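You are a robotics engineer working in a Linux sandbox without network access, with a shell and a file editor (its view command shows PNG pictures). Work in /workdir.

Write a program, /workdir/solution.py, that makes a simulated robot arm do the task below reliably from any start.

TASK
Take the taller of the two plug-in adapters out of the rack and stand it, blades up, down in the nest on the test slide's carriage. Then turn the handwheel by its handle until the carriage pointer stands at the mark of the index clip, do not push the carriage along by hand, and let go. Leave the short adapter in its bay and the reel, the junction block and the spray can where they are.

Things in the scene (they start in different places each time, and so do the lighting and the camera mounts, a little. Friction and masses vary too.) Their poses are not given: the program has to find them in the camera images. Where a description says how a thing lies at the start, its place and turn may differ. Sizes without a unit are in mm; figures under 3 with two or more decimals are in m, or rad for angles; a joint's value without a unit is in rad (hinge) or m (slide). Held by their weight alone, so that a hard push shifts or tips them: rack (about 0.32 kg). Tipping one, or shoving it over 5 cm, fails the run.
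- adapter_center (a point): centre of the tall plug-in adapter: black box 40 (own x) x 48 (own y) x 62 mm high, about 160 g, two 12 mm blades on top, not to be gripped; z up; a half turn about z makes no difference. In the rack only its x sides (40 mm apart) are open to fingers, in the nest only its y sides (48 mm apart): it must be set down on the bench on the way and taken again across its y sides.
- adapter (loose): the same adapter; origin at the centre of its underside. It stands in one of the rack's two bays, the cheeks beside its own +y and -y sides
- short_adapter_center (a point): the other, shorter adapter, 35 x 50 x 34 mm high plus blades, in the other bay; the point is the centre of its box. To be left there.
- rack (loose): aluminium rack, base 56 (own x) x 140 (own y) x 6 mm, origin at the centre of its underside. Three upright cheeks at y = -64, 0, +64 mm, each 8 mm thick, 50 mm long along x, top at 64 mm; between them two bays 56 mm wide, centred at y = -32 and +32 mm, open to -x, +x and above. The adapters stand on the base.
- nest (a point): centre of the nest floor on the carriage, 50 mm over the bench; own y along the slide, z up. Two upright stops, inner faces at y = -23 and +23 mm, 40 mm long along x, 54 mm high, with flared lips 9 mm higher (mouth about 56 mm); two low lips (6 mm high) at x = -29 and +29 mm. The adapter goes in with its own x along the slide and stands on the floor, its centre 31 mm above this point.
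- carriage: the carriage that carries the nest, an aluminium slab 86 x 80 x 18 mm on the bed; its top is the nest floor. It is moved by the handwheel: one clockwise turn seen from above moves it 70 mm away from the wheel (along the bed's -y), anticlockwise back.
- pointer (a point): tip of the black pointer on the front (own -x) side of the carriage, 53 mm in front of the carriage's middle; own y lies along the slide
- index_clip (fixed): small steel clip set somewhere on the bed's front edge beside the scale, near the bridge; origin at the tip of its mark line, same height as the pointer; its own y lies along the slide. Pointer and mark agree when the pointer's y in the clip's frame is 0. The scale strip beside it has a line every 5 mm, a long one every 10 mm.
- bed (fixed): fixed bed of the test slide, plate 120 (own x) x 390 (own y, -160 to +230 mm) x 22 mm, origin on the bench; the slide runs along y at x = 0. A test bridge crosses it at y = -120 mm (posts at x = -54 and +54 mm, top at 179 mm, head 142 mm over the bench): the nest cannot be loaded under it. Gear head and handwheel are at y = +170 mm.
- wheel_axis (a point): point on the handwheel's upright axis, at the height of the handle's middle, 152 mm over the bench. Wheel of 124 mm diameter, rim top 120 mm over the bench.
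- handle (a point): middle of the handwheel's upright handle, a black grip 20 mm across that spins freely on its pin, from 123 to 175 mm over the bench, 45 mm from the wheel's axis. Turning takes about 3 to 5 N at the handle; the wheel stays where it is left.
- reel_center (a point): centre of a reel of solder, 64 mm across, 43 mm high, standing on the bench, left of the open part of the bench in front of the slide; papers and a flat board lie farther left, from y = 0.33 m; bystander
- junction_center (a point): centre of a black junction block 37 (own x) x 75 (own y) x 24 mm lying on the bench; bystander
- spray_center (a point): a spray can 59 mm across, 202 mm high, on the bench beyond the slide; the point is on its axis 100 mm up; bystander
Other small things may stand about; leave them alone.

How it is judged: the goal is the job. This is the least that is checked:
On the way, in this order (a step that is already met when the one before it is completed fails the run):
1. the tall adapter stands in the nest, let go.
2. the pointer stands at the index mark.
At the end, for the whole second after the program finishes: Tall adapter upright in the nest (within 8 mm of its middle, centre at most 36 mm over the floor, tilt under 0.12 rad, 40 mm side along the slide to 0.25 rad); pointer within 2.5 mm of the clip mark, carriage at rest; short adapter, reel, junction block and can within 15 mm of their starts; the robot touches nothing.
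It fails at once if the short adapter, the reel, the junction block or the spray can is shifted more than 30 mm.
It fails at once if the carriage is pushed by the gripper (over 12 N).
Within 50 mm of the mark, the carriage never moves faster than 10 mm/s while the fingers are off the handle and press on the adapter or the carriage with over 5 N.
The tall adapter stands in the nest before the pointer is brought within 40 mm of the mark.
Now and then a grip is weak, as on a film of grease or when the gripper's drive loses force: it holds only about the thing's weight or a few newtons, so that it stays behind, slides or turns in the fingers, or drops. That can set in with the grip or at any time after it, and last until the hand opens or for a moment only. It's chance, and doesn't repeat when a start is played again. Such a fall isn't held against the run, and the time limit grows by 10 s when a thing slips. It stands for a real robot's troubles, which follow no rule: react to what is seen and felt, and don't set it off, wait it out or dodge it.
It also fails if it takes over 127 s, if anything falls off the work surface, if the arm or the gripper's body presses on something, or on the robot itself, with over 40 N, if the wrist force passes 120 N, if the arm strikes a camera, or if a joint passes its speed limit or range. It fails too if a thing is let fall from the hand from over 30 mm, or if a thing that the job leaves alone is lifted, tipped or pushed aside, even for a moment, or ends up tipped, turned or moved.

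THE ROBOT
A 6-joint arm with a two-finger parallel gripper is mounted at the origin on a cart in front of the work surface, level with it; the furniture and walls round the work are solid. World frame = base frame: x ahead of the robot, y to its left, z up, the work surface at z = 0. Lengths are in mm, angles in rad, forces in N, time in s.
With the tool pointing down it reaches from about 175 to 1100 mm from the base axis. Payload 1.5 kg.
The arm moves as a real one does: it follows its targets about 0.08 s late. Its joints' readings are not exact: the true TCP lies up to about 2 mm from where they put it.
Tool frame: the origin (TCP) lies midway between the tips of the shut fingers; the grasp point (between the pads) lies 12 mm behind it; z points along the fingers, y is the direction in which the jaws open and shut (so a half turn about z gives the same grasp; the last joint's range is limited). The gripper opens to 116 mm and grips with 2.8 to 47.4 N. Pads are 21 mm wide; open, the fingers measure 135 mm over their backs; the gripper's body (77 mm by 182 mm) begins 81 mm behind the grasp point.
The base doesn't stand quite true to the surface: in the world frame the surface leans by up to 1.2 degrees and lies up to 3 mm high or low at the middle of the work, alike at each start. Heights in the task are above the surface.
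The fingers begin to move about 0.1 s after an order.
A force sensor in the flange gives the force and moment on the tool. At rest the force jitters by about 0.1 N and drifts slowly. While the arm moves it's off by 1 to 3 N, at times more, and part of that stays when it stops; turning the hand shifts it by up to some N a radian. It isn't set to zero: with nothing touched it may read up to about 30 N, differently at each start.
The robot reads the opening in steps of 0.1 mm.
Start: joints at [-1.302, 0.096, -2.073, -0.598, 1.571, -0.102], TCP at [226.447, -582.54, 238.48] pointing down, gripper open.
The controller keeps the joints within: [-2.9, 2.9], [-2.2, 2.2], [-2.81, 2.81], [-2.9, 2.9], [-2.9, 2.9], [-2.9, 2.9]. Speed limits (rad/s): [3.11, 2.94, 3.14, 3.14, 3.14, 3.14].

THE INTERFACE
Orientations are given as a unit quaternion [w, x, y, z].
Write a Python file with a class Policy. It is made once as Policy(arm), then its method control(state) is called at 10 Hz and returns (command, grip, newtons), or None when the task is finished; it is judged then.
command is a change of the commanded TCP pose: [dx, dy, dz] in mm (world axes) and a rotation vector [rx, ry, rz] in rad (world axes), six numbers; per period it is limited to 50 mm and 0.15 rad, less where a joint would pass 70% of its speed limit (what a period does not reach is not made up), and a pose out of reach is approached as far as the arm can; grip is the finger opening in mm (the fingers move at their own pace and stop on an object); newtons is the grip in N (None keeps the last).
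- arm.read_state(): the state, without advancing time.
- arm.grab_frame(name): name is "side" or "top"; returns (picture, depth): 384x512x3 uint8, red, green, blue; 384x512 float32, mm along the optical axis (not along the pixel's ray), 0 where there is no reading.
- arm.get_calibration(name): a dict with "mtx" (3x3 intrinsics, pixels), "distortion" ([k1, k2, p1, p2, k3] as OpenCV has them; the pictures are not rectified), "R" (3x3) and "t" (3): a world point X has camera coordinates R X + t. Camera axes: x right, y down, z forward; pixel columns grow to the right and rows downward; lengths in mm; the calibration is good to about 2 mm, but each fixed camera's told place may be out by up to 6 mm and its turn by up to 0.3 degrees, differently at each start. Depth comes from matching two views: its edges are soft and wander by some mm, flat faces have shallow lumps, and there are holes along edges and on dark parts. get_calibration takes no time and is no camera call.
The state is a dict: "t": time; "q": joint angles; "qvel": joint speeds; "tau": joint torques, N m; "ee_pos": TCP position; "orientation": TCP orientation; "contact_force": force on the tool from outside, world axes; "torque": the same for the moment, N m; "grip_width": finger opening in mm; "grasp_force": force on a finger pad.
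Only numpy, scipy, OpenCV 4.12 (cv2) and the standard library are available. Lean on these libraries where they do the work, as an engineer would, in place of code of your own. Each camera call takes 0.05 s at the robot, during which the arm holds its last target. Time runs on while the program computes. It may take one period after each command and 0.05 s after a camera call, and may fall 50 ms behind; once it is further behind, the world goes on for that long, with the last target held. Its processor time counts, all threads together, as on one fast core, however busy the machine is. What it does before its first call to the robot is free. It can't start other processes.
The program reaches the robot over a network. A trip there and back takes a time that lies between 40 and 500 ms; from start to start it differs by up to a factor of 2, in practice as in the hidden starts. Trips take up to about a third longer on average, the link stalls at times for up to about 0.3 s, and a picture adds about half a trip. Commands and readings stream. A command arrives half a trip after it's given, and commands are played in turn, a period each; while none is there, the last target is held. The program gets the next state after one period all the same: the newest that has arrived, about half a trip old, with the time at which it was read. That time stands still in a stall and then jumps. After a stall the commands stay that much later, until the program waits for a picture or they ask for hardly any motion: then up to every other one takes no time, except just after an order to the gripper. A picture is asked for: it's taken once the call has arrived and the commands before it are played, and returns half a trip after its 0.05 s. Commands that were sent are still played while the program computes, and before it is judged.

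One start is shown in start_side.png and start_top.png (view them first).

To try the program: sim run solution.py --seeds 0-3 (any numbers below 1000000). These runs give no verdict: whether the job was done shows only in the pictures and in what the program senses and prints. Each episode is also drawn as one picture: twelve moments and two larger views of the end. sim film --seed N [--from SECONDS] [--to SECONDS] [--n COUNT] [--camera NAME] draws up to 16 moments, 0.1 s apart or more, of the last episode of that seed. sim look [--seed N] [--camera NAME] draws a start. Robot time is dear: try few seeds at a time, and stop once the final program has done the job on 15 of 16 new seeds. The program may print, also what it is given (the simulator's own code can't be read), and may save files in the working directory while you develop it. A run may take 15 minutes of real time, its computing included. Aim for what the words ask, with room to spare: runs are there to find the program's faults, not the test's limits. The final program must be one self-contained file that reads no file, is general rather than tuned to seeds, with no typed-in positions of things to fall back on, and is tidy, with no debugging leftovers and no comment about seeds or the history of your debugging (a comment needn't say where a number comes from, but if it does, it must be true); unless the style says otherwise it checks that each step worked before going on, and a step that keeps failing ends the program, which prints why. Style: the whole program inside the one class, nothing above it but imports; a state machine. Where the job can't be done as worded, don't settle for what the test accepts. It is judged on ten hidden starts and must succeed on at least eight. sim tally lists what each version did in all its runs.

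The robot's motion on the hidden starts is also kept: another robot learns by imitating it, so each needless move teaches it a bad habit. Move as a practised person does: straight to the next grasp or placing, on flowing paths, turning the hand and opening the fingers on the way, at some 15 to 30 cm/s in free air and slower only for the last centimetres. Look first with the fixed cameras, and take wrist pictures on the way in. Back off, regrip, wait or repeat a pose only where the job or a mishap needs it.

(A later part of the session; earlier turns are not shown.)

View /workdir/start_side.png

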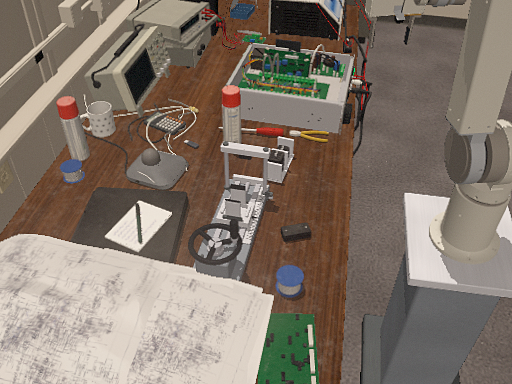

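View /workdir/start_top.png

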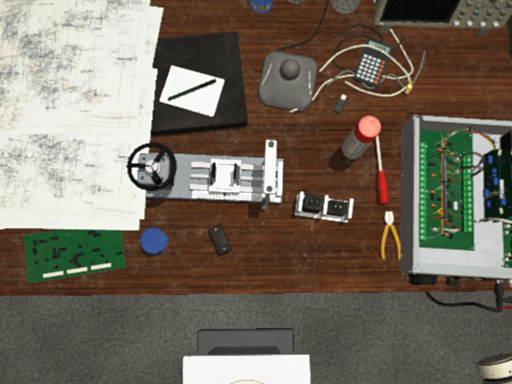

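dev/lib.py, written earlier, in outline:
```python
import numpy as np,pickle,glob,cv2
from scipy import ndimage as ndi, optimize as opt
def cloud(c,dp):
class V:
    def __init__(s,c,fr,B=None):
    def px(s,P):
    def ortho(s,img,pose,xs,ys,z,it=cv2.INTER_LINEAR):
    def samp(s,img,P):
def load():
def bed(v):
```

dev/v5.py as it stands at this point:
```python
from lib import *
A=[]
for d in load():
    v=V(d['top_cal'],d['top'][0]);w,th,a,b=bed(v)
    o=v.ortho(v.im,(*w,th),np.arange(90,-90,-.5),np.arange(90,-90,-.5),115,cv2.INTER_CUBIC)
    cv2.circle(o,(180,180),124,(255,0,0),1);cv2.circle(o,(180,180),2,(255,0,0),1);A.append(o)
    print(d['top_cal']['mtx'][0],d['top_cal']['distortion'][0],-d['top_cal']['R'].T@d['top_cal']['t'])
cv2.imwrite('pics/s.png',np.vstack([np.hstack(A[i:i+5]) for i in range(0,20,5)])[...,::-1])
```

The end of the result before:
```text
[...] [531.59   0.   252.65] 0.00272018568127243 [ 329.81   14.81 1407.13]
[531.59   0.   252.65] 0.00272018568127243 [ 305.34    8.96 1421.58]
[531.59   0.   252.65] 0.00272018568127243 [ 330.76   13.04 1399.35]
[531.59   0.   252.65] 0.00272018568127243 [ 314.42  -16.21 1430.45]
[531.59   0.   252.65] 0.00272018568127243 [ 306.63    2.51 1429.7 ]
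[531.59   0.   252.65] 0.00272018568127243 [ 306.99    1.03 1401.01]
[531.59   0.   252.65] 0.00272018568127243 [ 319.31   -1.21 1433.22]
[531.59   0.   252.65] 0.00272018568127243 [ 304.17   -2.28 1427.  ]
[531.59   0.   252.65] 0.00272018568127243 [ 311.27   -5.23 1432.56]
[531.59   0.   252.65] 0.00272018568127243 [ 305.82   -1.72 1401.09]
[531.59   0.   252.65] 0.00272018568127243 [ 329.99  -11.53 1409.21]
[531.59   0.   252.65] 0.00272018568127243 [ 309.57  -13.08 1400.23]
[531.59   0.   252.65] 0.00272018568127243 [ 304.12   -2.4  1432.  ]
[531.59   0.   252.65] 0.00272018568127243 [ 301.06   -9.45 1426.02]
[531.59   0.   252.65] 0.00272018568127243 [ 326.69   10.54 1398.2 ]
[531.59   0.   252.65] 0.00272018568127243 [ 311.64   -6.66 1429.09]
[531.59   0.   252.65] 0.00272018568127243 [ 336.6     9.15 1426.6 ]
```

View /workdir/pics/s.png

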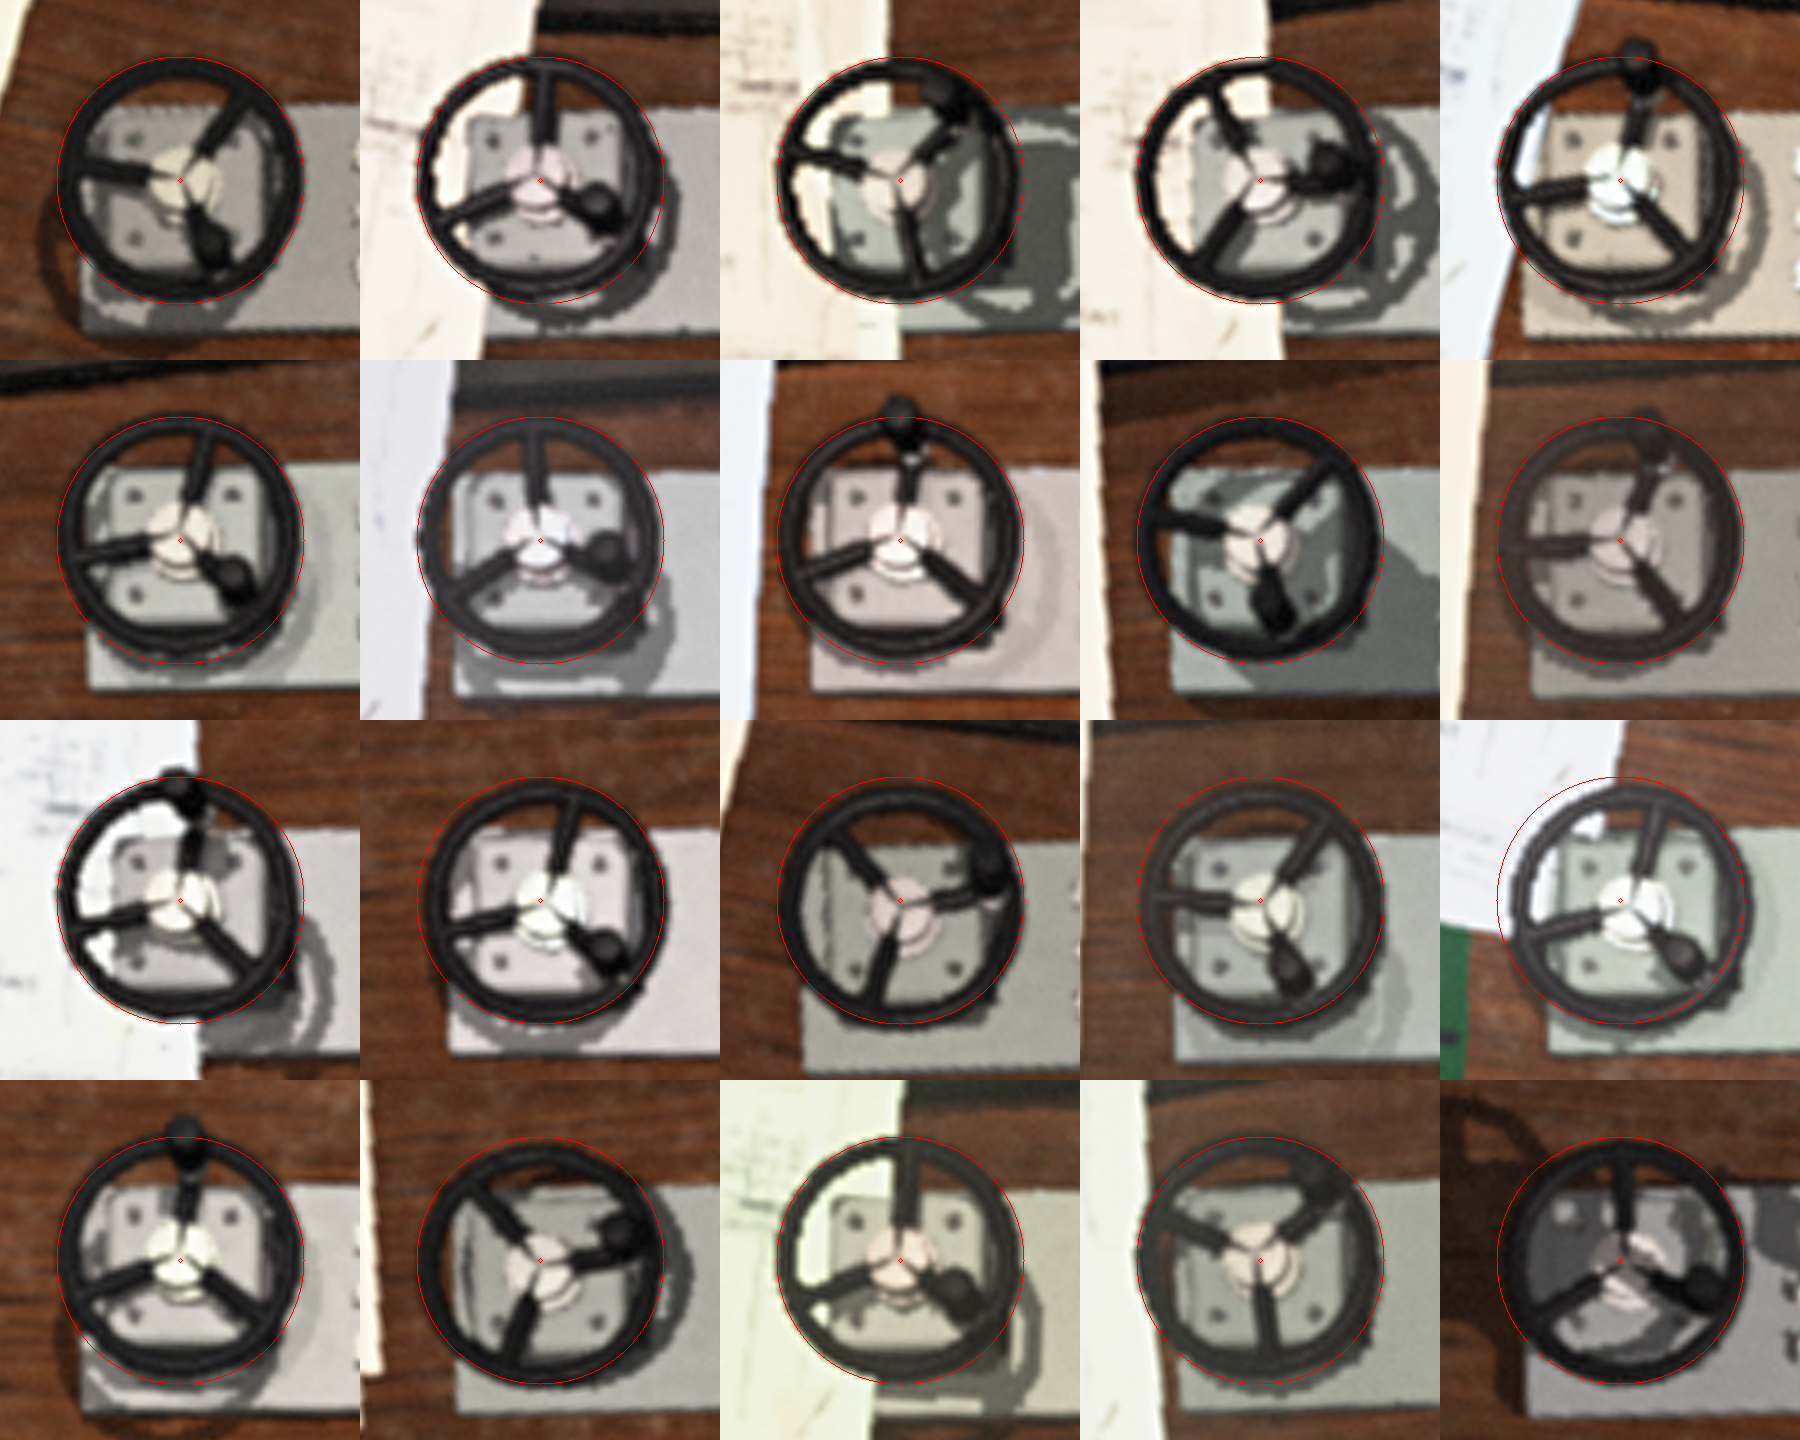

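```bash
cd /workdir; cat >> dev/lib.py <<'E'
def rot(a): return np.array([[np.cos(a),-np.sin(a)],[np.sin(a),np.cos(a)]])
def seg(a,b,z,step=3.):
    "edge from a to b; brighter side on the left"
    a=np.array(a,float);b=np.array(b,float);L=np.linalg.norm(b-a);n=max(2,int(L/step)+1);d=(b-a)/L
    return np.c_[np.linspace(a,b,n),np.full(n,z),np.tile([-d[1],d[0]],(n,1))]
def rect(cx,cy,hx,hy,z,m=3):
    return [seg((cx-hx+m,cy-hy),(cx+hx-m,cy-hy),z),seg((cx+hx,cy-hy+m),(cx+hx,cy+hy-m),z),seg((cx+hx-m,cy+hy),(cx-hx+m,cy+hy),z),seg((cx-hx,cy+hy-m),(cx-hx,cy-hy+m),z)]
def circ(cx,cy,r,z,sg=1,n=90):
    a=np.arange(n)*2*np.pi/n;u=np.c_[np.cos(a),np.sin(a)];return np.c_[[cx,cy]+r*u,np.full(n,z),sg*u]
def offs(v,img,E,pose,reach):
    R=rot(pose[2]);p=E[:,:2]@R.T+pose[:2];n=E[:,3:]@R.T;s=np.arange(-reach-2,reach+2.01,.25)
    P=np.dstack([p[:,None]+s[:,None]*n[:,None],np.repeat(E[:,2:3],len(s),1)])
    I=cv2.remap(img,v.px(P),None,cv2.INTER_CUBIC);G=ndi.gaussian_filter1d(I,3,axis=1,order=1)[:,8:-8]*4
    k=G.argmax(1);ok=(k>0)&(k<G.shape[1]-1)&(G.max(1)>2.5)
    return s[8:-8][k],ok,p,n
def fit(v,img,E,pose,reaches=(9,4,3)):
    pose=np.array(pose,float)
    for r in reaches:
        o,ok,p,n=offs(v,img,E,pose,r);q=p-pose[:2]
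        J=np.c_[n,(q[:,0]*n[:,1]-q[:,1]*n[:,0])/100][ok]
        x=opt.least_squares(lambda x:J@x-o[ok],np.zeros(3),jac=lambda x:J,loss='cauchy',f_scale=r/3).x
        pose+=x*[1,1,.01]
    return pose
PARTS=rect(0,-120,64,13,179)+[seg((60,-60),(60,100),22),seg((-60,100),(-60,-70),22),circ(0,170,61,114)]
def bedpose(v):
    w,th,a,b=bed(v);pose=(w[0]+170*np.sin(th),w[1]-170*np.cos(th),th)
    return fit(v,v.g,np.vstack(PARTS),pose)
E
cat > dev/v6.py <<'E'
from lib import *
acc={z:[] for z in(22,50,112,179)};M=[]
for d in load():
    v=V(d['top_cal'],d['top'][0]);pose=bedpose(v)
    r=[]
    for E in PARTS+[PARTS[-1][a:a+20] for a in(12,35,57)]:
        o,ok,_,_=offs(v,v.g,E,pose,4);r.append(np.median(o[ok]))
    M.append(r);print(pose,np.array(r))
    for z in acc: acc[z].append(v.ortho(v.im,pose,np.arange(90,-90,-.4),np.arange(250,-180,-.4),z,cv2.INTER_CUBIC))
print(np.mean(M,0),np.std(M,0))
cv2.imwrite('pics/s.png',np.vstack([np.mean(acc[z],0) for z in (22,112,179)])[...,::-1])
E
python3 dev/v6.py
```

View /workdir/pics/s.png

```text
[601.88 -12.23   0.26] [ 0.    0.    0.25 -1.12  0.75  1.    1.    1.25  0.5   0.25]
[644.84  52.3    0.13] [ 1.25 -0.5   0.   -1.25  0.75  0.75  0.25 -0.25  0.62  0.5 ]
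[579.97  71.59  -0.06] [ 2.    0.   -0.25 -1.    1.25  0.75  0.   -0.75 -0.25  0.5 ]
[602.04  80.03  -0.1 ] [ 0.5  -0.75 -0.5  -0.5   1.    0.5  -0.12 -0.5  -0.5   0.5 ]
[636.79  31.81   0.21] [ 0.25  0.   -1.25 -1.75  1.    1.    0.5  -1.5   0.38  1.  ]
[621.79 -31.47  -0.01] [ 0.5   0.   -0.5  -0.75  1.    1.    0.38 -1.    0.38  1.75]
[637.77  17.06   0.05] [ 1.5  -0.25 -0.25 -0.25  1.25  1.75  0.75 -1.75  0.25  1.5 ]
[607.82   1.32   0.01] [ 1.   -0.25 -0.5  -0.5   1.5   0.75  0.75 -0.25  0.62  1.25]
[580.82  -5.4   -0.09] [ 1.    0.    0.   -1.    0.75  1.25  1.    0.    1.    1.5 ]
[625.19  -0.09   0.05] [ 1.    0.25 -0.25 -0.25  1.25  1.75  1.   -0.25  0.25  1.5 ]
[587.3   82.4   -0.05] [ 1.    0.25 -0.25 -0.5   1.    1.25 -0.25 -1.12 -0.25  0.25]
[557.21 -78.78  -0.05] [-0.75 -0.75  0.25 -0.75  0.88  0.5   1.    2.25  0.5  -0.12]
[647.33 -16.17   0.25] [ 0.5  -0.25  0.25 -0.75  0.75  1.25  0.75  0.75  0.5   0.38]
[610.18 -18.54  -0.  ] [ 1.25 -0.5  -0.25 -0.25  1.5   1.    1.25 -0.5   1.75  1.75]
[512.39  58.29   0.2 ] [ 1.5   0.25  0.   -1.    0.75  1.    0.62 -0.25  0.75  0.75]
[601.   -75.12   0.04] [-1.25  0.25 -0.25 -1.    0.75  1.25  1.    1.25  0.62  0.5 ]
[517.62  -2.23  -0.07] [ 1.   -0.25  0.75 -1.    1.    0.75  0.75  0.75  0.75  1.  ]
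[618.06  68.31   0.05] [ 0.5  -0.5   0.25 -1.5   1.    1.    0.5   0.25  0.88  0.5 ]
[600.78  26.17  -0.08] [ 0.25  0.25 -0.25 -1.    1.    1.25  0.75 -0.5   1.5   0.75]
[592.4  -71.8    0.11] [ 0.5  -0.75  0.25 -1.    0.62  0.5   0.75  0.62  0.25  0.75]
[ 0.68 -0.17 -0.12 -0.86  0.99  1.01  0.63 -0.07  0.53  0.84] [0.74 0.35 0.41 0.39 0.25 0.35 0.4  0.97 0.52 0.53]
[ WARN:0@5.179] global loadsave.cpp:1063 imwrite_ Unsupported depth image for selected encoder is fallbacked to CV_8U.
```

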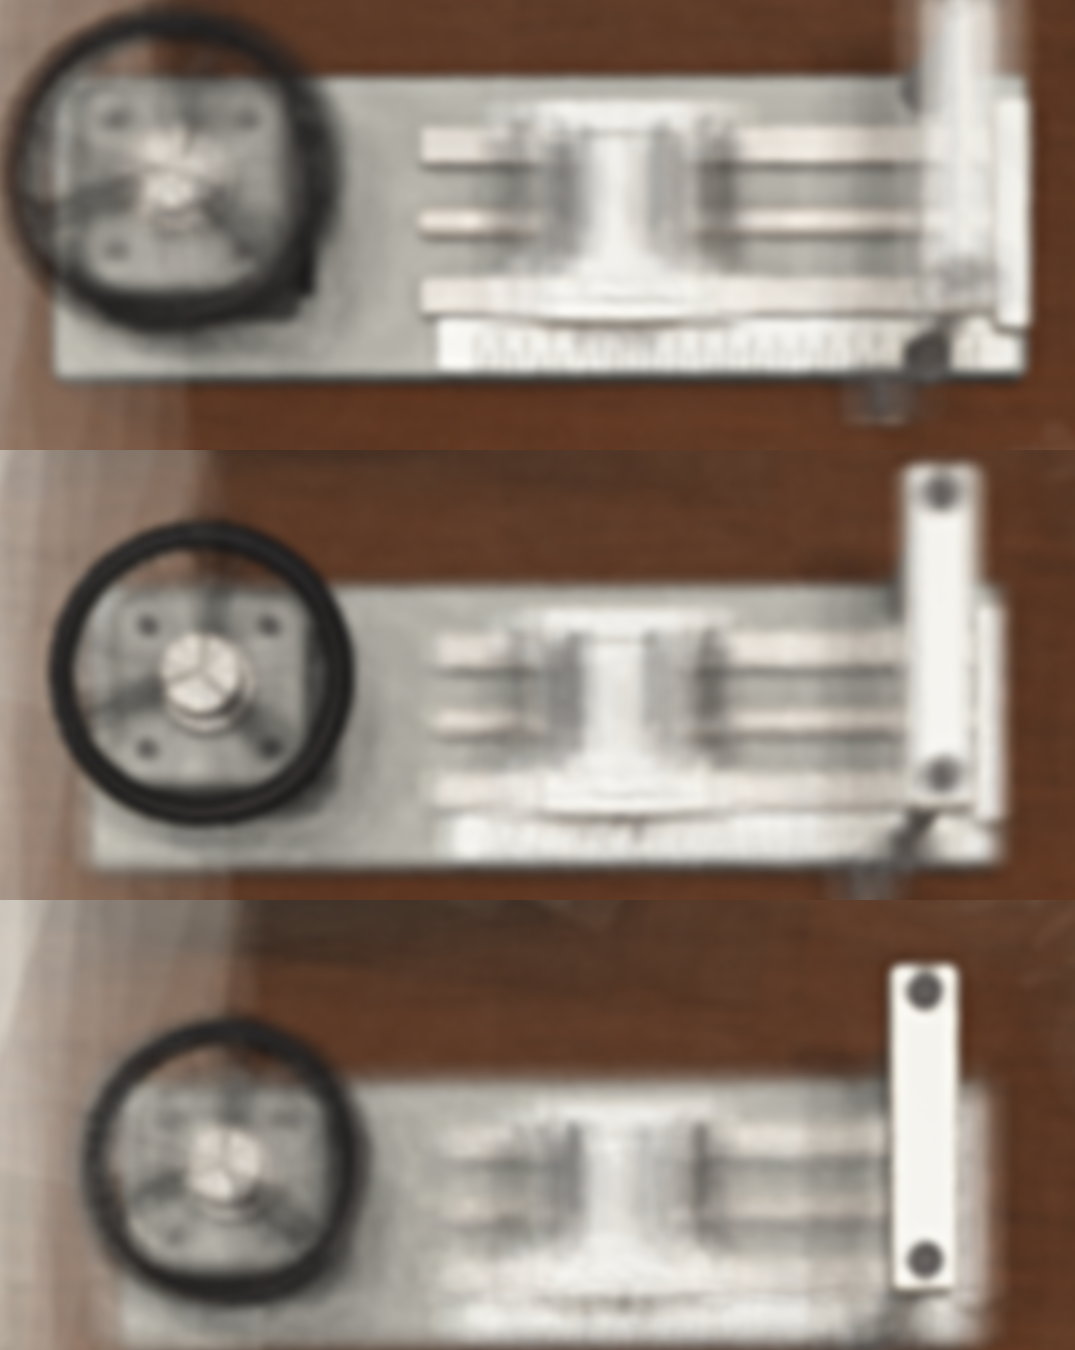

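```bash
cd /workdir; sed -i 's/PARTS=rect(0,-120,64,13,179).*/PARTS=rect(0,-120,64,13,175)+[seg((59,-60),(59,100),22),seg((-59,100),(-59,-70),22),circ(0,170,61.5,114)]/' dev/lib.py
cat >> dev/lib.py <<'E'
def tobench(pose,P):
    P=np.asarray(P,float);return np.concatenate([P[...,:2]@rot(pose[2]).T+pose[:2],P[...,2:]],-1)
def samp(v,img,pose,P,it=cv2.INTER_LINEAR):
    q=v.px(tobench(pose,P));return cv2.remap(img,q.reshape(len(q),-1,2),None,it).reshape(q.shape[:-1])
def wheel(v,pose):
    a=np.radians(np.arange(360.));u=np.c_[np.cos(a),np.sin(a),0*a][:,None];t=np.c_[-np.sin(a),np.cos(a),0*a][:,None]
    r=np.arange(16,40,2.)[None,:,None];L=np.log(v.g+10)
    S=lambda o:samp(v,L,pose,[0,170,114]+r*u+o*t).mean(1)
    sp=(S(7)+S(-7)-S(2)-S(-2)).reshape(3,120).sum(0)
    k=sp.argmax()
    h=samp(v,np.nan_to_num(v.h,nan=135),pose,[0,170,172]+45*u+np.array([[x,y,0] for x in(-5,0,5) for y in(-5,0,5)])).mean(1)
    c=k+120*np.arange(3);return c[h[c].argmax()],h[c],h.argmax()
def carriage(v,pose):
    ys=np.arange(-125,70,.25);L=np.log(v.g+10)
    pr=v.ortho(L,pose,np.arange(-15,15.1,2),ys,110).mean(0)
    s=ndi.gaussian_filter1d(pr,6);lip=-(np.roll(s,108)+np.roll(s,-108));k=lip[110:-110].argmax()+110
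    out=[ys[k]]
    for z in(26,):
        pr=v.ortho(v.g,pose,np.arange(-50,-44.9,.5),ys,z,cv2.INTER_CUBIC).mean(0)
        s=ndi.gaussian_filter1d(pr,8,order=2);j=k-24+s[k-24:k+24].argmax();out.append(ys[j])
    return out
def clip(v,pose):
    ys=np.arange(-135,-60,.25);f=v.im.astype(np.float32)+5;c=np.log(f[...,2]/f[...,0])
    o=[]
    for img in (c,f[...,2].copy()):
        pr=v.ortho(img,pose,np.arange(-76,-65.9,.5),ys,24,cv2.INTER_CUBIC).mean(0)
        g=ndi.gaussian_filter1d(pr,5,order=1);k=ndi.uniform_filter1d(pr,56).argmax()
        a=k-48+g[k-48:k].argmax();b=k+g[k:k+48].argmin();o+=[(ys[a]+ys[b])/2,ys[b]-ys[a]]
    return o
E
cat > dev/v7.py <<'E'
from lib import *
A=[];S=[];M=[];PP=[]
for d in load():
    v=V(d['top_cal'],d['top'][0]);pose=bedpose(v)
    a,h,hm=wheel(v,pose);c=carriage(v,pose);cl=clip(v,pose)
    cam=(-v.c['R'].T@v.c['t']-v.B[1])@v.B[0];cb=(cam[:2]-pose[:2])@rot(pose[2])
    ph=(np.array(c)-a*70/360+35)%70-35
    print(a,h,hm,np.array(c),ph,'%.3f'%((cb[1]-c[0])/1400),np.array(cl),'%.3f'%((cb[1]-cl[0])/1400))
    M.append([*ph,(cb[1]-c[0])/1400])
    A.append(v.ortho(v.im,pose,np.arange(-40,-95,-.2),cl[0]+np.arange(25,-25,-.2),24,cv2.INTER_CUBIC))
    PP.append(v.ortho(v.im,pose,np.arange(-20,-75,-.2),c[1]+np.arange(25,-25,-.2),24,cv2.INTER_CUBIC))
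    s=V(d['side_cal'],d['side'][0]);u=s.px(tobench(pose,[-68,cl[0],20]))
    S.append(cv2.resize(cv2.getRectSubPix(s.im,(25,25),tuple(map(float,u))),None,fx=10,fy=10,interpolation=cv2.INTER_CUBIC))
M=np.array(M);print(np.polyfit(M[:,2],M[:,:2],1),M.std(0))
A[-1]=np.mean(A,0).astype(np.uint8);A[-2]=np.mean(PP,0).astype(np.uint8)
cv2.imwrite('pics/s.png',np.vstack([np.hstack(A[i:i+7]) for i in (0,7,13)]+[np.hstack(S[:7]),np.hstack(S[7:14])])[...,::-1])
E
python3 dev/v7.py
```

View /workdir/pics/s.png

```text
201 [118.08 154.27 110.62] 201 [ -9.5  -10.25] [21.42 20.67] 0.075 [-103.     20.5  -107.75    6.5 ] 0.142
232 [108.57 161.46  75.29] 230 [-5.25 -3.75] [19.64 21.14] -0.007 [-107.25   18.5  -107.75   15.5 ] 0.065
312 [ 95.41  99.81 149.65] 309 [ 9.25 10.5 ] [18.58 19.83] -0.070 [-99.12  19.75 -98.12  16.75] 0.007
267 [ 95.04  87.69 156.87] 267 [1. 1.] [19.08 19.08] -0.066 [-93.38  19.25 -92.75  15.5 ] 0.002
342 [ 93.69 103.01 131.52] 337 [16.25 16.  ] [19.75 19.5 ] 0.029 [-108.62   18.75 -109.     16.5 ] 0.118
222 [ 89.92 149.25 102.11] 225 [-6.5  -7.75] [20.33 19.08] 0.039 [-94.25  19.5  -95.12  16.75] 0.101
243 [ 84.53  78.8  158.4 ] 243 [-3.25 -2.5 ] [19.5  20.25] -0.010 [-100.75   17.5  -100.     12.  ] 0.060
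352 [107.04  98.13 140.82] 355 [18. 19.] [19.56 20.56] -0.009 [-108.12   18.75 -108.25   14.5 ] 0.081
197 [108.58 158.54 113.08] 198 [-13.  -12.5] [18.69 19.19] -0.003 [-93.25  20.   -93.62  16.75] 0.054
335 [114.19 108.49 146.58] 331 [15. 15.] [19.86 19.86] 0.006 [-94.38  19.25 -95.12  16.75] 0.084
346 [ 94.25 104.82 145.88] 337 [16.  18.5] [18.72 21.22] -0.084 [-107.88   17.75 -106.25   12.  ] 0.005
226 [105.8  150.79  78.01] 221 [-5.5 -7. ] [20.56 19.06] 0.047 [-108.25   18.5  -108.62   14.75] 0.121
280 [113.28 102.56 148.64] 276 [5.25 4.5 ] [20.81 20.06] 0.070 [-103.75   19.5  -104.25   16.  ] 0.148
202 [105.6  148.76 102.94] 207 [-10.25 -10.5 ] [20.47 20.22] 0.016 [-91.88  19.75 -92.5   16.5 ] 0.074
223 [106.24 158.73  79.65] 224 [-6.25 -6.  ] [20.39 20.64] -0.009 [-113.5    19.   -113.38   16.25] 0.068
352 [102.32  97.46 148.34] 351 [19.25 18.  ] [20.81 19.56] 0.044 [-119.62   19.75 -121.75   12.5 ] 0.144
278 [ 89.49 100.4  157.09] 280 [2.75 3.  ] [18.69 18.94] -0.016 [-103.62   18.25 -103.75   16.5 ] 0.060
232 [125.04 156.04  86.07] 232 [-5.5  -4.25] [19.39 20.64] -0.023 [-108.     17.   -106.12   10.25] 0.050
307 [ 75.83 109.42 136.54] 299 [9.25 9.75] [19.56 20.06] -0.046 [-98.12  18.25 -98.5   14.5 ] 0.030
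241 [ 76.88  93.22 156.85] 238 [-2.5  -3.75] [20.64 19.39] 0.081 [-118.88   18.25 -118.88   16.75] 0.164
[[14.69 -3.55]
 [19.78 19.96]] [0.81 0.69 0.05]
```

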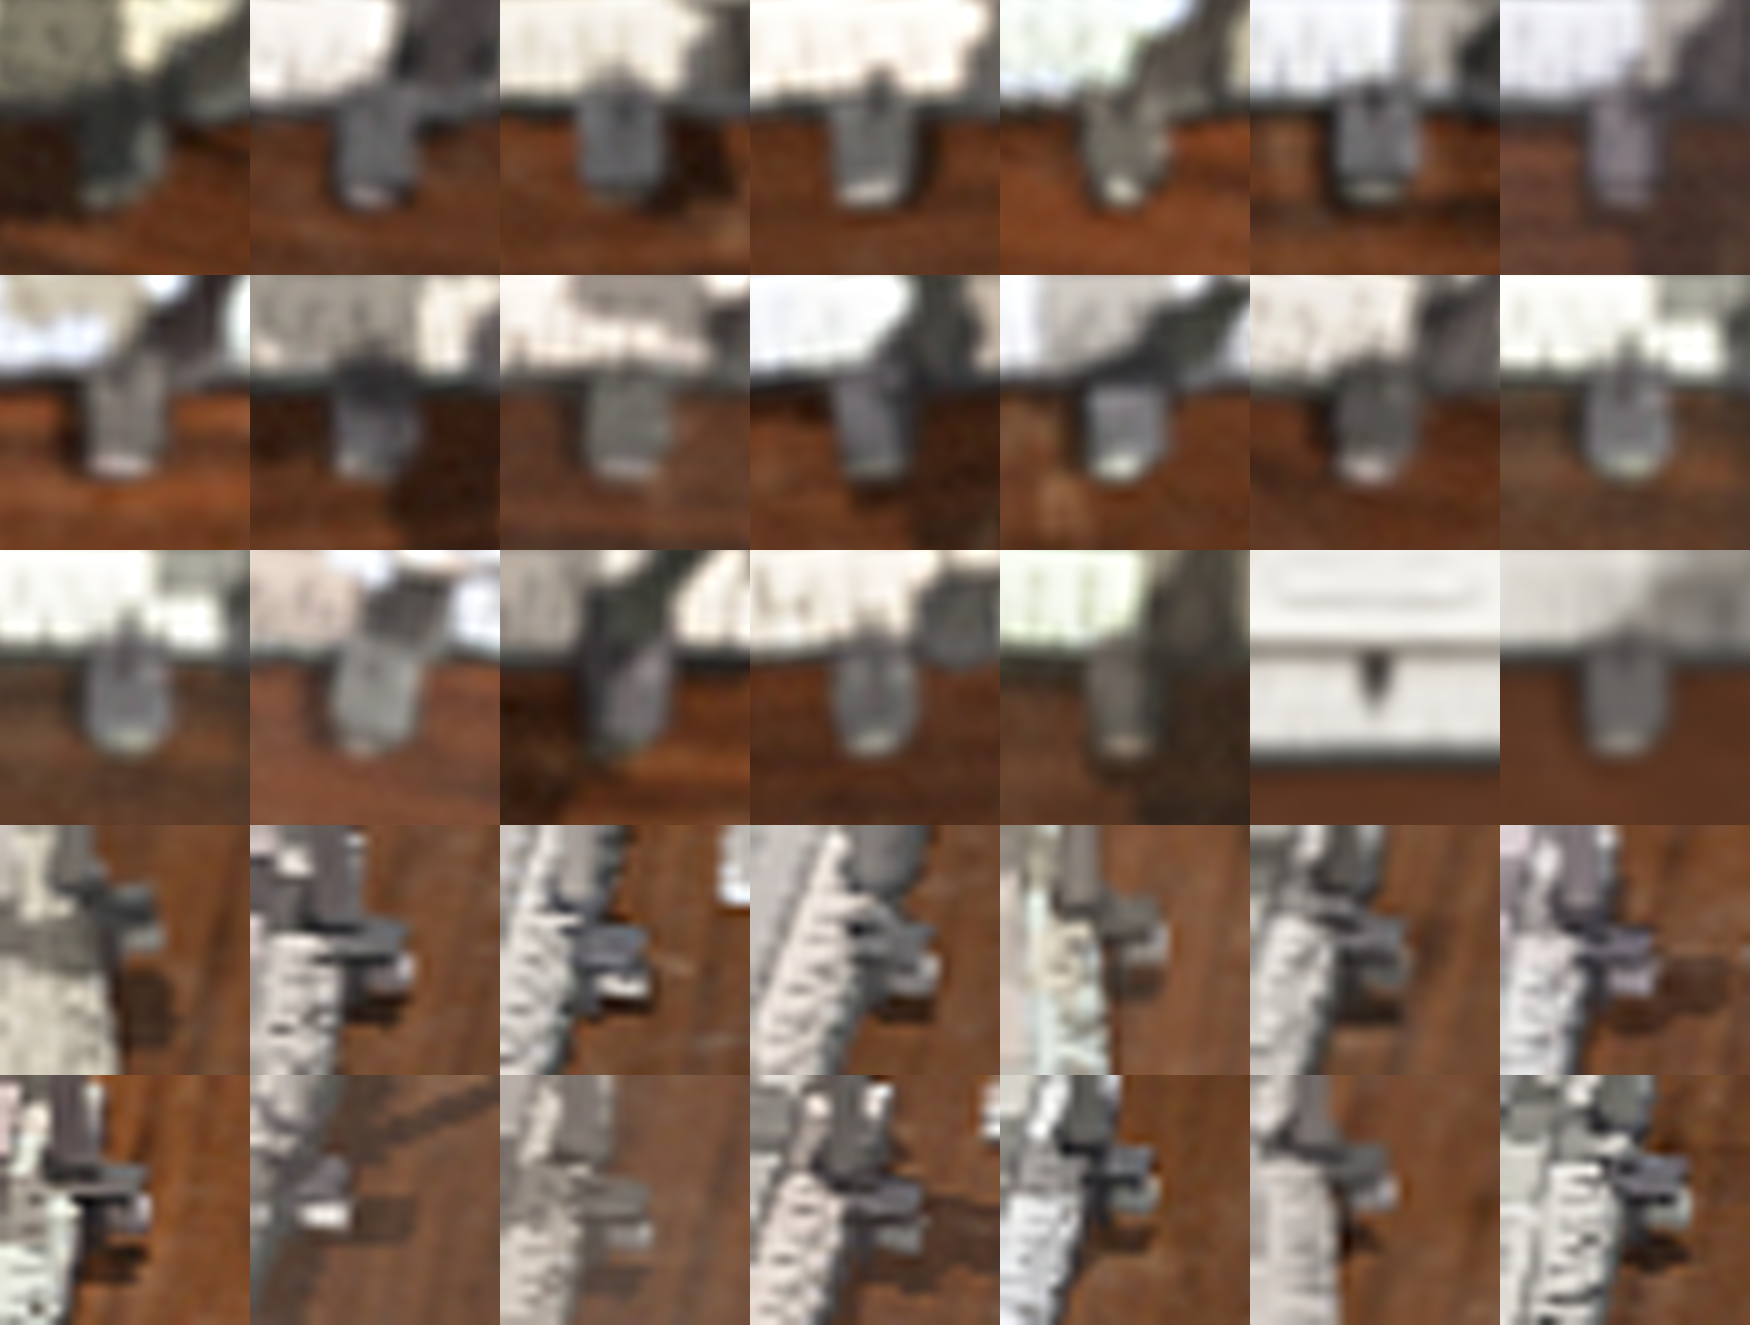

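```bash
cd /workdir; cat > dev/v8.py <<'E'
from lib import *
from scipy.spatial.transform import Rotation as Rot
d=pickle.load(open('data/exp1.pkl','rb'))
I=(np.eye(3),np.zeros(3));A=[];S=[]
v0=V(d['top_cal'],d['fr'][0]['top']);print(v0.B)
for f in d['fr'][1:]:
    st=f['st'];R=Rot.from_quat(st['orientation'],scalar_first=True).as_matrix();yaw=np.arctan2(R[1,0],R[0,0])
    p=st['ee_pos'];v=V(d['top_cal'],f['top'],I);pose=np.array([*p[:2],yaw])
    z=200
    for i in range(3):
        h=v.ortho(v.h,pose,np.arange(-10,10.),np.r_[np.arange(-80,-55),np.arange(55,80.)],p[2]+z,cv2.INTER_NEAREST)-p[2];z=np.nanmedian(h[h<260])
    E=rect(0,0,22.5,91,p[2]+z);q=fit(v,v.g,np.vstack(E),pose,(12,5,3))
    print(p,z,q-pose,[np.median(offs(v,v.g,e,q,4)[0]) for e in E])
    A.append(v.ortho(v.im,q,np.arange(90,-90,-.5),np.arange(110,-110,-.5),p[2]+z,cv2.INTER_CUBIC))
    Q=(v.W-p)@R;m=(abs(Q[...,1])<25)&(Q[...,0]<-30)&(Q[...,0]>-100)&(Q[...,2]<-40)&(Q[...,2]>-170)
    s=V(d['side_cal'],f['side'],I);im=np.zeros((360,440,3),np.uint8)
    for w,col in((v,(0,255,0)),(s,(255,255,255))):
        Q=((w.W-p)@R)[np.isfinite(w.h)];Q=Q[(abs(Q[:,1])<60)&(abs(Q[:,0])<100)&(Q[:,2]<20)&(Q[:,2]>-300)]
        for x,y,z_ in Q: cv2.circle(im,(int(220+2*x),int(330+z_)),0,col)
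    for x in range(-100,101,20): cv2.line(im,(220+2*x,340),(220+2*x,350),(255,0,0))
    for z_ in range(0,301,50): cv2.line(im,(0,330-z_),(30,330-z_),(255,0,0))
    S.append(im)
cv2.imwrite('pics/s.png',np.vstack([np.hstack(A[:4]),np.hstack(S[:3]+S[4:])])[...,::-1])
E
python3 dev/v8.py; sim film --seed 4 --from 17 --to 17.1 --n 1 --camera top;sim film --seed 4 --n 1 --camera wrist
```

View /workdir/pics/s.png

```text
(array([[ 1.  ,  0.  ,  0.02],
       [ 0.  ,  1.  , -0.  ],
       [-0.02,  0.  ,  1.  ]]), array([0.  , 0.  , 1.64]))
[ 419.85 -219.79  240.13] 193.1054983337113 [-4.38  0.46  0.  ] [np.float64(-0.5), np.float64(-0.25), np.float64(-0.5), np.float64(-0.25)]
[ 470.09 -200.43  130.76] 189.21153978205953 [-3.74 -0.38  0.  ] [np.float64(-1.125), np.float64(-0.25), np.float64(-0.625), np.float64(-0.5)]
[399.88  49.84 100.67] 190.18069439986914 [-2.79  1.99 -0.  ] [np.float64(-0.75), np.float64(-0.5), np.float64(-1.0), np.float64(-0.5)]
[399.87  49.84 100.63] 189.57906321062075 [-2.76  1.93 -0.  ] [np.float64(-0.75), np.float64(-0.5), np.float64(-1.0), np.float64(-0.5)]
[399.93  49.37 100.64] 250.31264210638733 [-2.27 -0.26 -0.01] [np.float64(0.875), np.float64(0.5), np.float64(-0.25), np.float64(-0.5)]
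picture: /workdir/pics/part_0_4.png
refused: cameras: side, top
```

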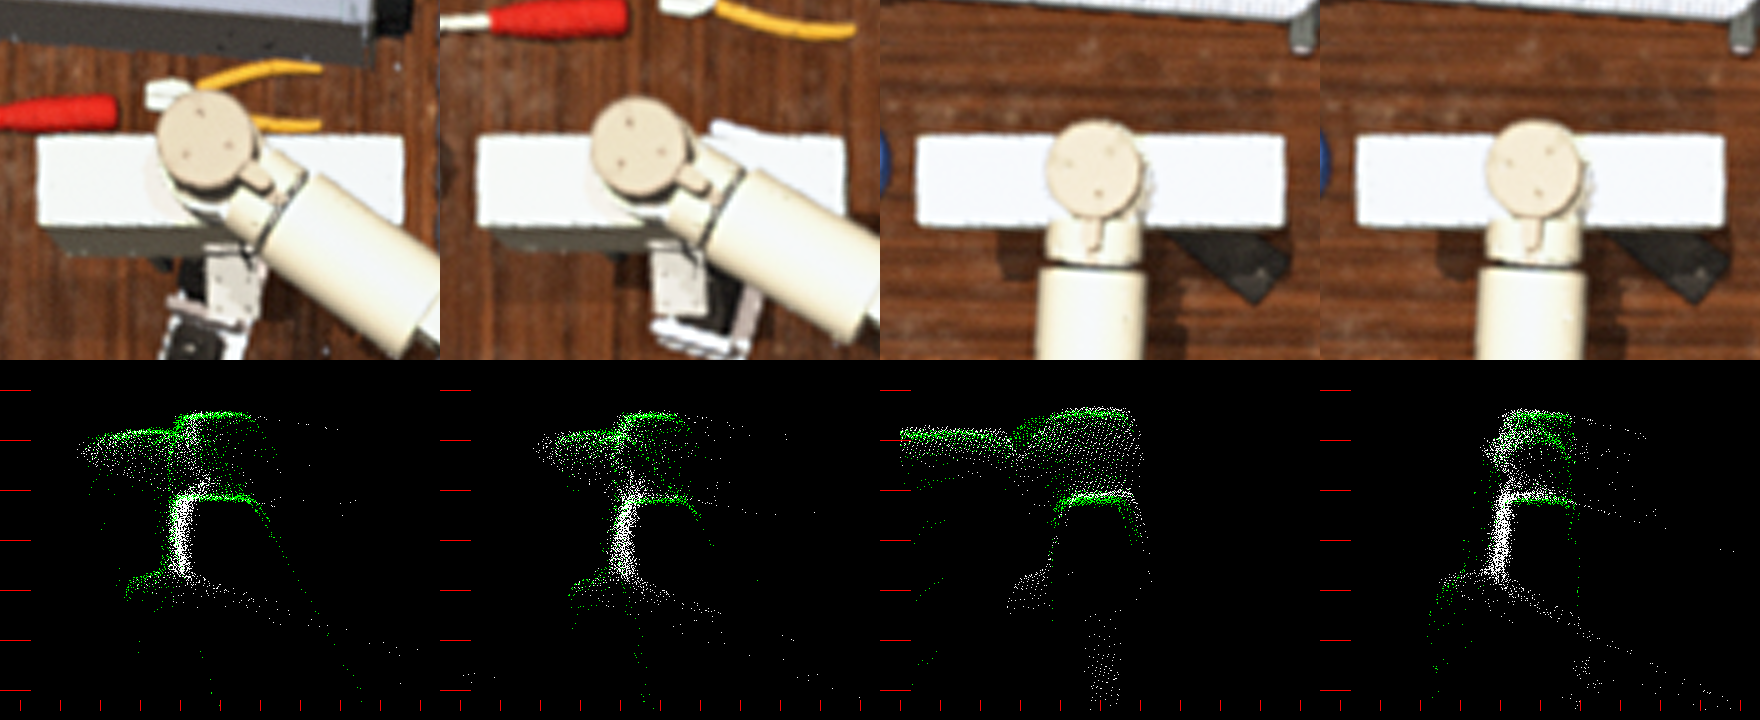

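```bash
cd /workdir; cat >> dev/lib.py <<'E'
def search(layers,xs,ys,angles):
    "layers: (image, list of (cx,cy,hx,hy))"
    st=xs[1]-xs[0];k=np.arange(-90,90.1,st);X,Y=np.meshgrid(k,k,indexing='ij');best=(-1e9,)
    for a in angles:
        U=np.cos(a)*X+np.sin(a)*Y;W=-np.sin(a)*X+np.cos(a)*Y;S=0
        for im,bx in layers:
            m=np.any([(abs(U-cx)<=hx)&(abs(W-cy)<=hy) for cx,cy,hx,hy in bx],0).astype(np.float32)
            S=S+cv2.filter2D(im.astype(np.float32),-1,m/m.sum(),borderType=cv2.BORDER_CONSTANT)
        i,j=np.unravel_index(S.argmax(),S.shape);best=max(best,(S[i,j]/len(layers),xs[i],ys[j],a))
    return best
def rack(v):
    xs=np.arange(280,721,3.);ys=np.arange(-420,100,3.);O=(0,0,0)
    g=v.ortho(v.g,O,xs,ys,64);h=v.ortho(v.h,O,xs,ys,64,cv2.INTER_NEAREST)
    b=search([((g>90)&~(abs(h-55)>28),[(0,y,22,3) for y in(-64,0,64)]),((g<75)&~(abs(h-55)>28),[(0,y,14,16) for y in(-32,32)]),(abs(h)<18,[(x,0,5,60) for x in(-46,46)])],xs,ys,np.radians(np.arange(-90,90,5)))
    E=sum([rect(0,y,25,4.5,64,2) for y in(-64,0,64)],[])
    p=fit(v,v.g,np.vstack(E),b[1:],(5,3,2))
    hh=[np.nanmedian(v.ortho(v.h,p,np.arange(-12,13.),y+np.arange(-14,15.),55,cv2.INTER_NEAREST)) for y in(-32,32)]
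    return b,p,hh
E
cat > dev/v9.py <<'E'
from lib import *
import time
A=[]
for d in load():
    v=V(d['top_cal'],d['top'][0]);t=time.time();b,p,hh=rack(v);t=time.time()-t
    y=32 if hh[1]>hh[0] else -32
    Q=(v.P[...,:2]-p[:2])@rot(p[2])-[0,y];m=v.h>112
    dd=np.hypot(np.maximum(abs(Q[m][:,0])-91,0),np.maximum(abs(Q[m][:,1])-23,0)).min()
    db=np.hypot(np.maximum(abs(Q[m][:,0])-15,0),np.maximum(abs(Q[m][:,1])-55,0)).min()
    print(np.array(b),p,np.array(hh),'%.2f %.0f %.0f'%(t,dd,db))
    o=v.ortho(v.im,p,np.arange(50,-50,-.4),np.arange(90,-90,-.4),66,cv2.INTER_CUBIC)
    for yy in(-64,0,64):cv2.rectangle(o,(int(225-(yy+4)*2.5),int(125-62.5)),(int(225-(yy-4)*2.5),int(125+62.5)),(255,0,0))
    cv2.rectangle(o,(int(225-(y+24)*2.5),75),(int(225-(y-24)*2.5),175),(0,255,0));A.append(o)
cv2.imwrite('pics/s.png',np.vstack([np.hstack(A[i:i+4]) for i in range(0,20,4)])[...,::-1])
E
python3 dev/v9.py
```

View /workdir/pics/s.png

```text
[   0.99  469.   -213.     -0.09] [ 469.67 -215.27   -0.1 ] [66.57 43.43] 0.18 80 97
[   0.98  466.   -192.     -0.17] [ 467.88 -193.8    -0.16] [40.97 70.62] 0.17 79 106
[   0.97  451.   -144.      0.  ] [ 454.9  -142.33    0.05] [64.26 40.39] 0.17 87 81
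[   0.97  457.   -258.     -0.17] [ 462.64 -258.74   -0.18] [66.78 38.25] 0.17 76 54
[   0.96  469.   -162.     -0.26] [ 472.75 -164.07   -0.36] [70.36 40.5 ] 0.17 113 120
[   0.98  427.   -159.      0.09] [ 426.74 -162.09    0.1 ] [41.71 64.3 ] 0.17 47 122
[   0.97  487.   -165.     -0.35] [ 488.91 -168.68   -0.41] [67.87 43.2 ] 0.17 94 84
[   0.95  424.   -153.     -0.17] [ 426.3  -153.41   -0.17] [66.9  36.53] 0.18 61 104
[   0.96  412.   -144.      0.35] [ 411.88 -146.03    0.37] [38.63 67.79] 0.18 24 86
[   0.96  460.   -189.      0.09] [ 462.37 -190.71    0.02] [38.27 70.19] 0.17 23 96
[   0.97  466.   -147.      0.  ] [ 469.09 -146.87    0.03] [38.62 65.77] 0.17 40 44
[   0.97  391.   -168.     -0.26] [ 392.08 -171.73   -0.24] [70.83 41.23] 0.17 10 86
[   0.99  499.   -156.      0.  ] [ 501.97 -158.09   -0.05] [70.59 36.12] 0.18 37 102
[   0.98  478.   -252.     -0.09] [ 482.09 -255.61   -0.06] [72.18 41.85] 0.18 91 60
[   0.89  532.   -237.      0.09] [ 537.89 -239.21    0.08] [40.9  70.73] 0.18 88 72
[   0.97  427.   -231.     -0.35] [ 432.21 -233.07   -0.38] [38.92 70.3 ] 0.18 11 76
[   0.97  388.   -189.      0.35] [ 386.27 -191.68    0.38] [69.21 42.37] 0.18 33 71
[   0.97  436.   -234.     -0.52] [ 437.17 -237.1    -0.51] [71.96 42.79] 0.17 77 82
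[   0.97  475.   -246.     -0.44] [ 480.04 -247.38   -0.44] [39.39 68.76] 0.19 78 75
[   0.97  367.   -243.     -0.35] [ 368.84 -245.53   -0.38] [70.7  38.01] 0.19 81 82
```

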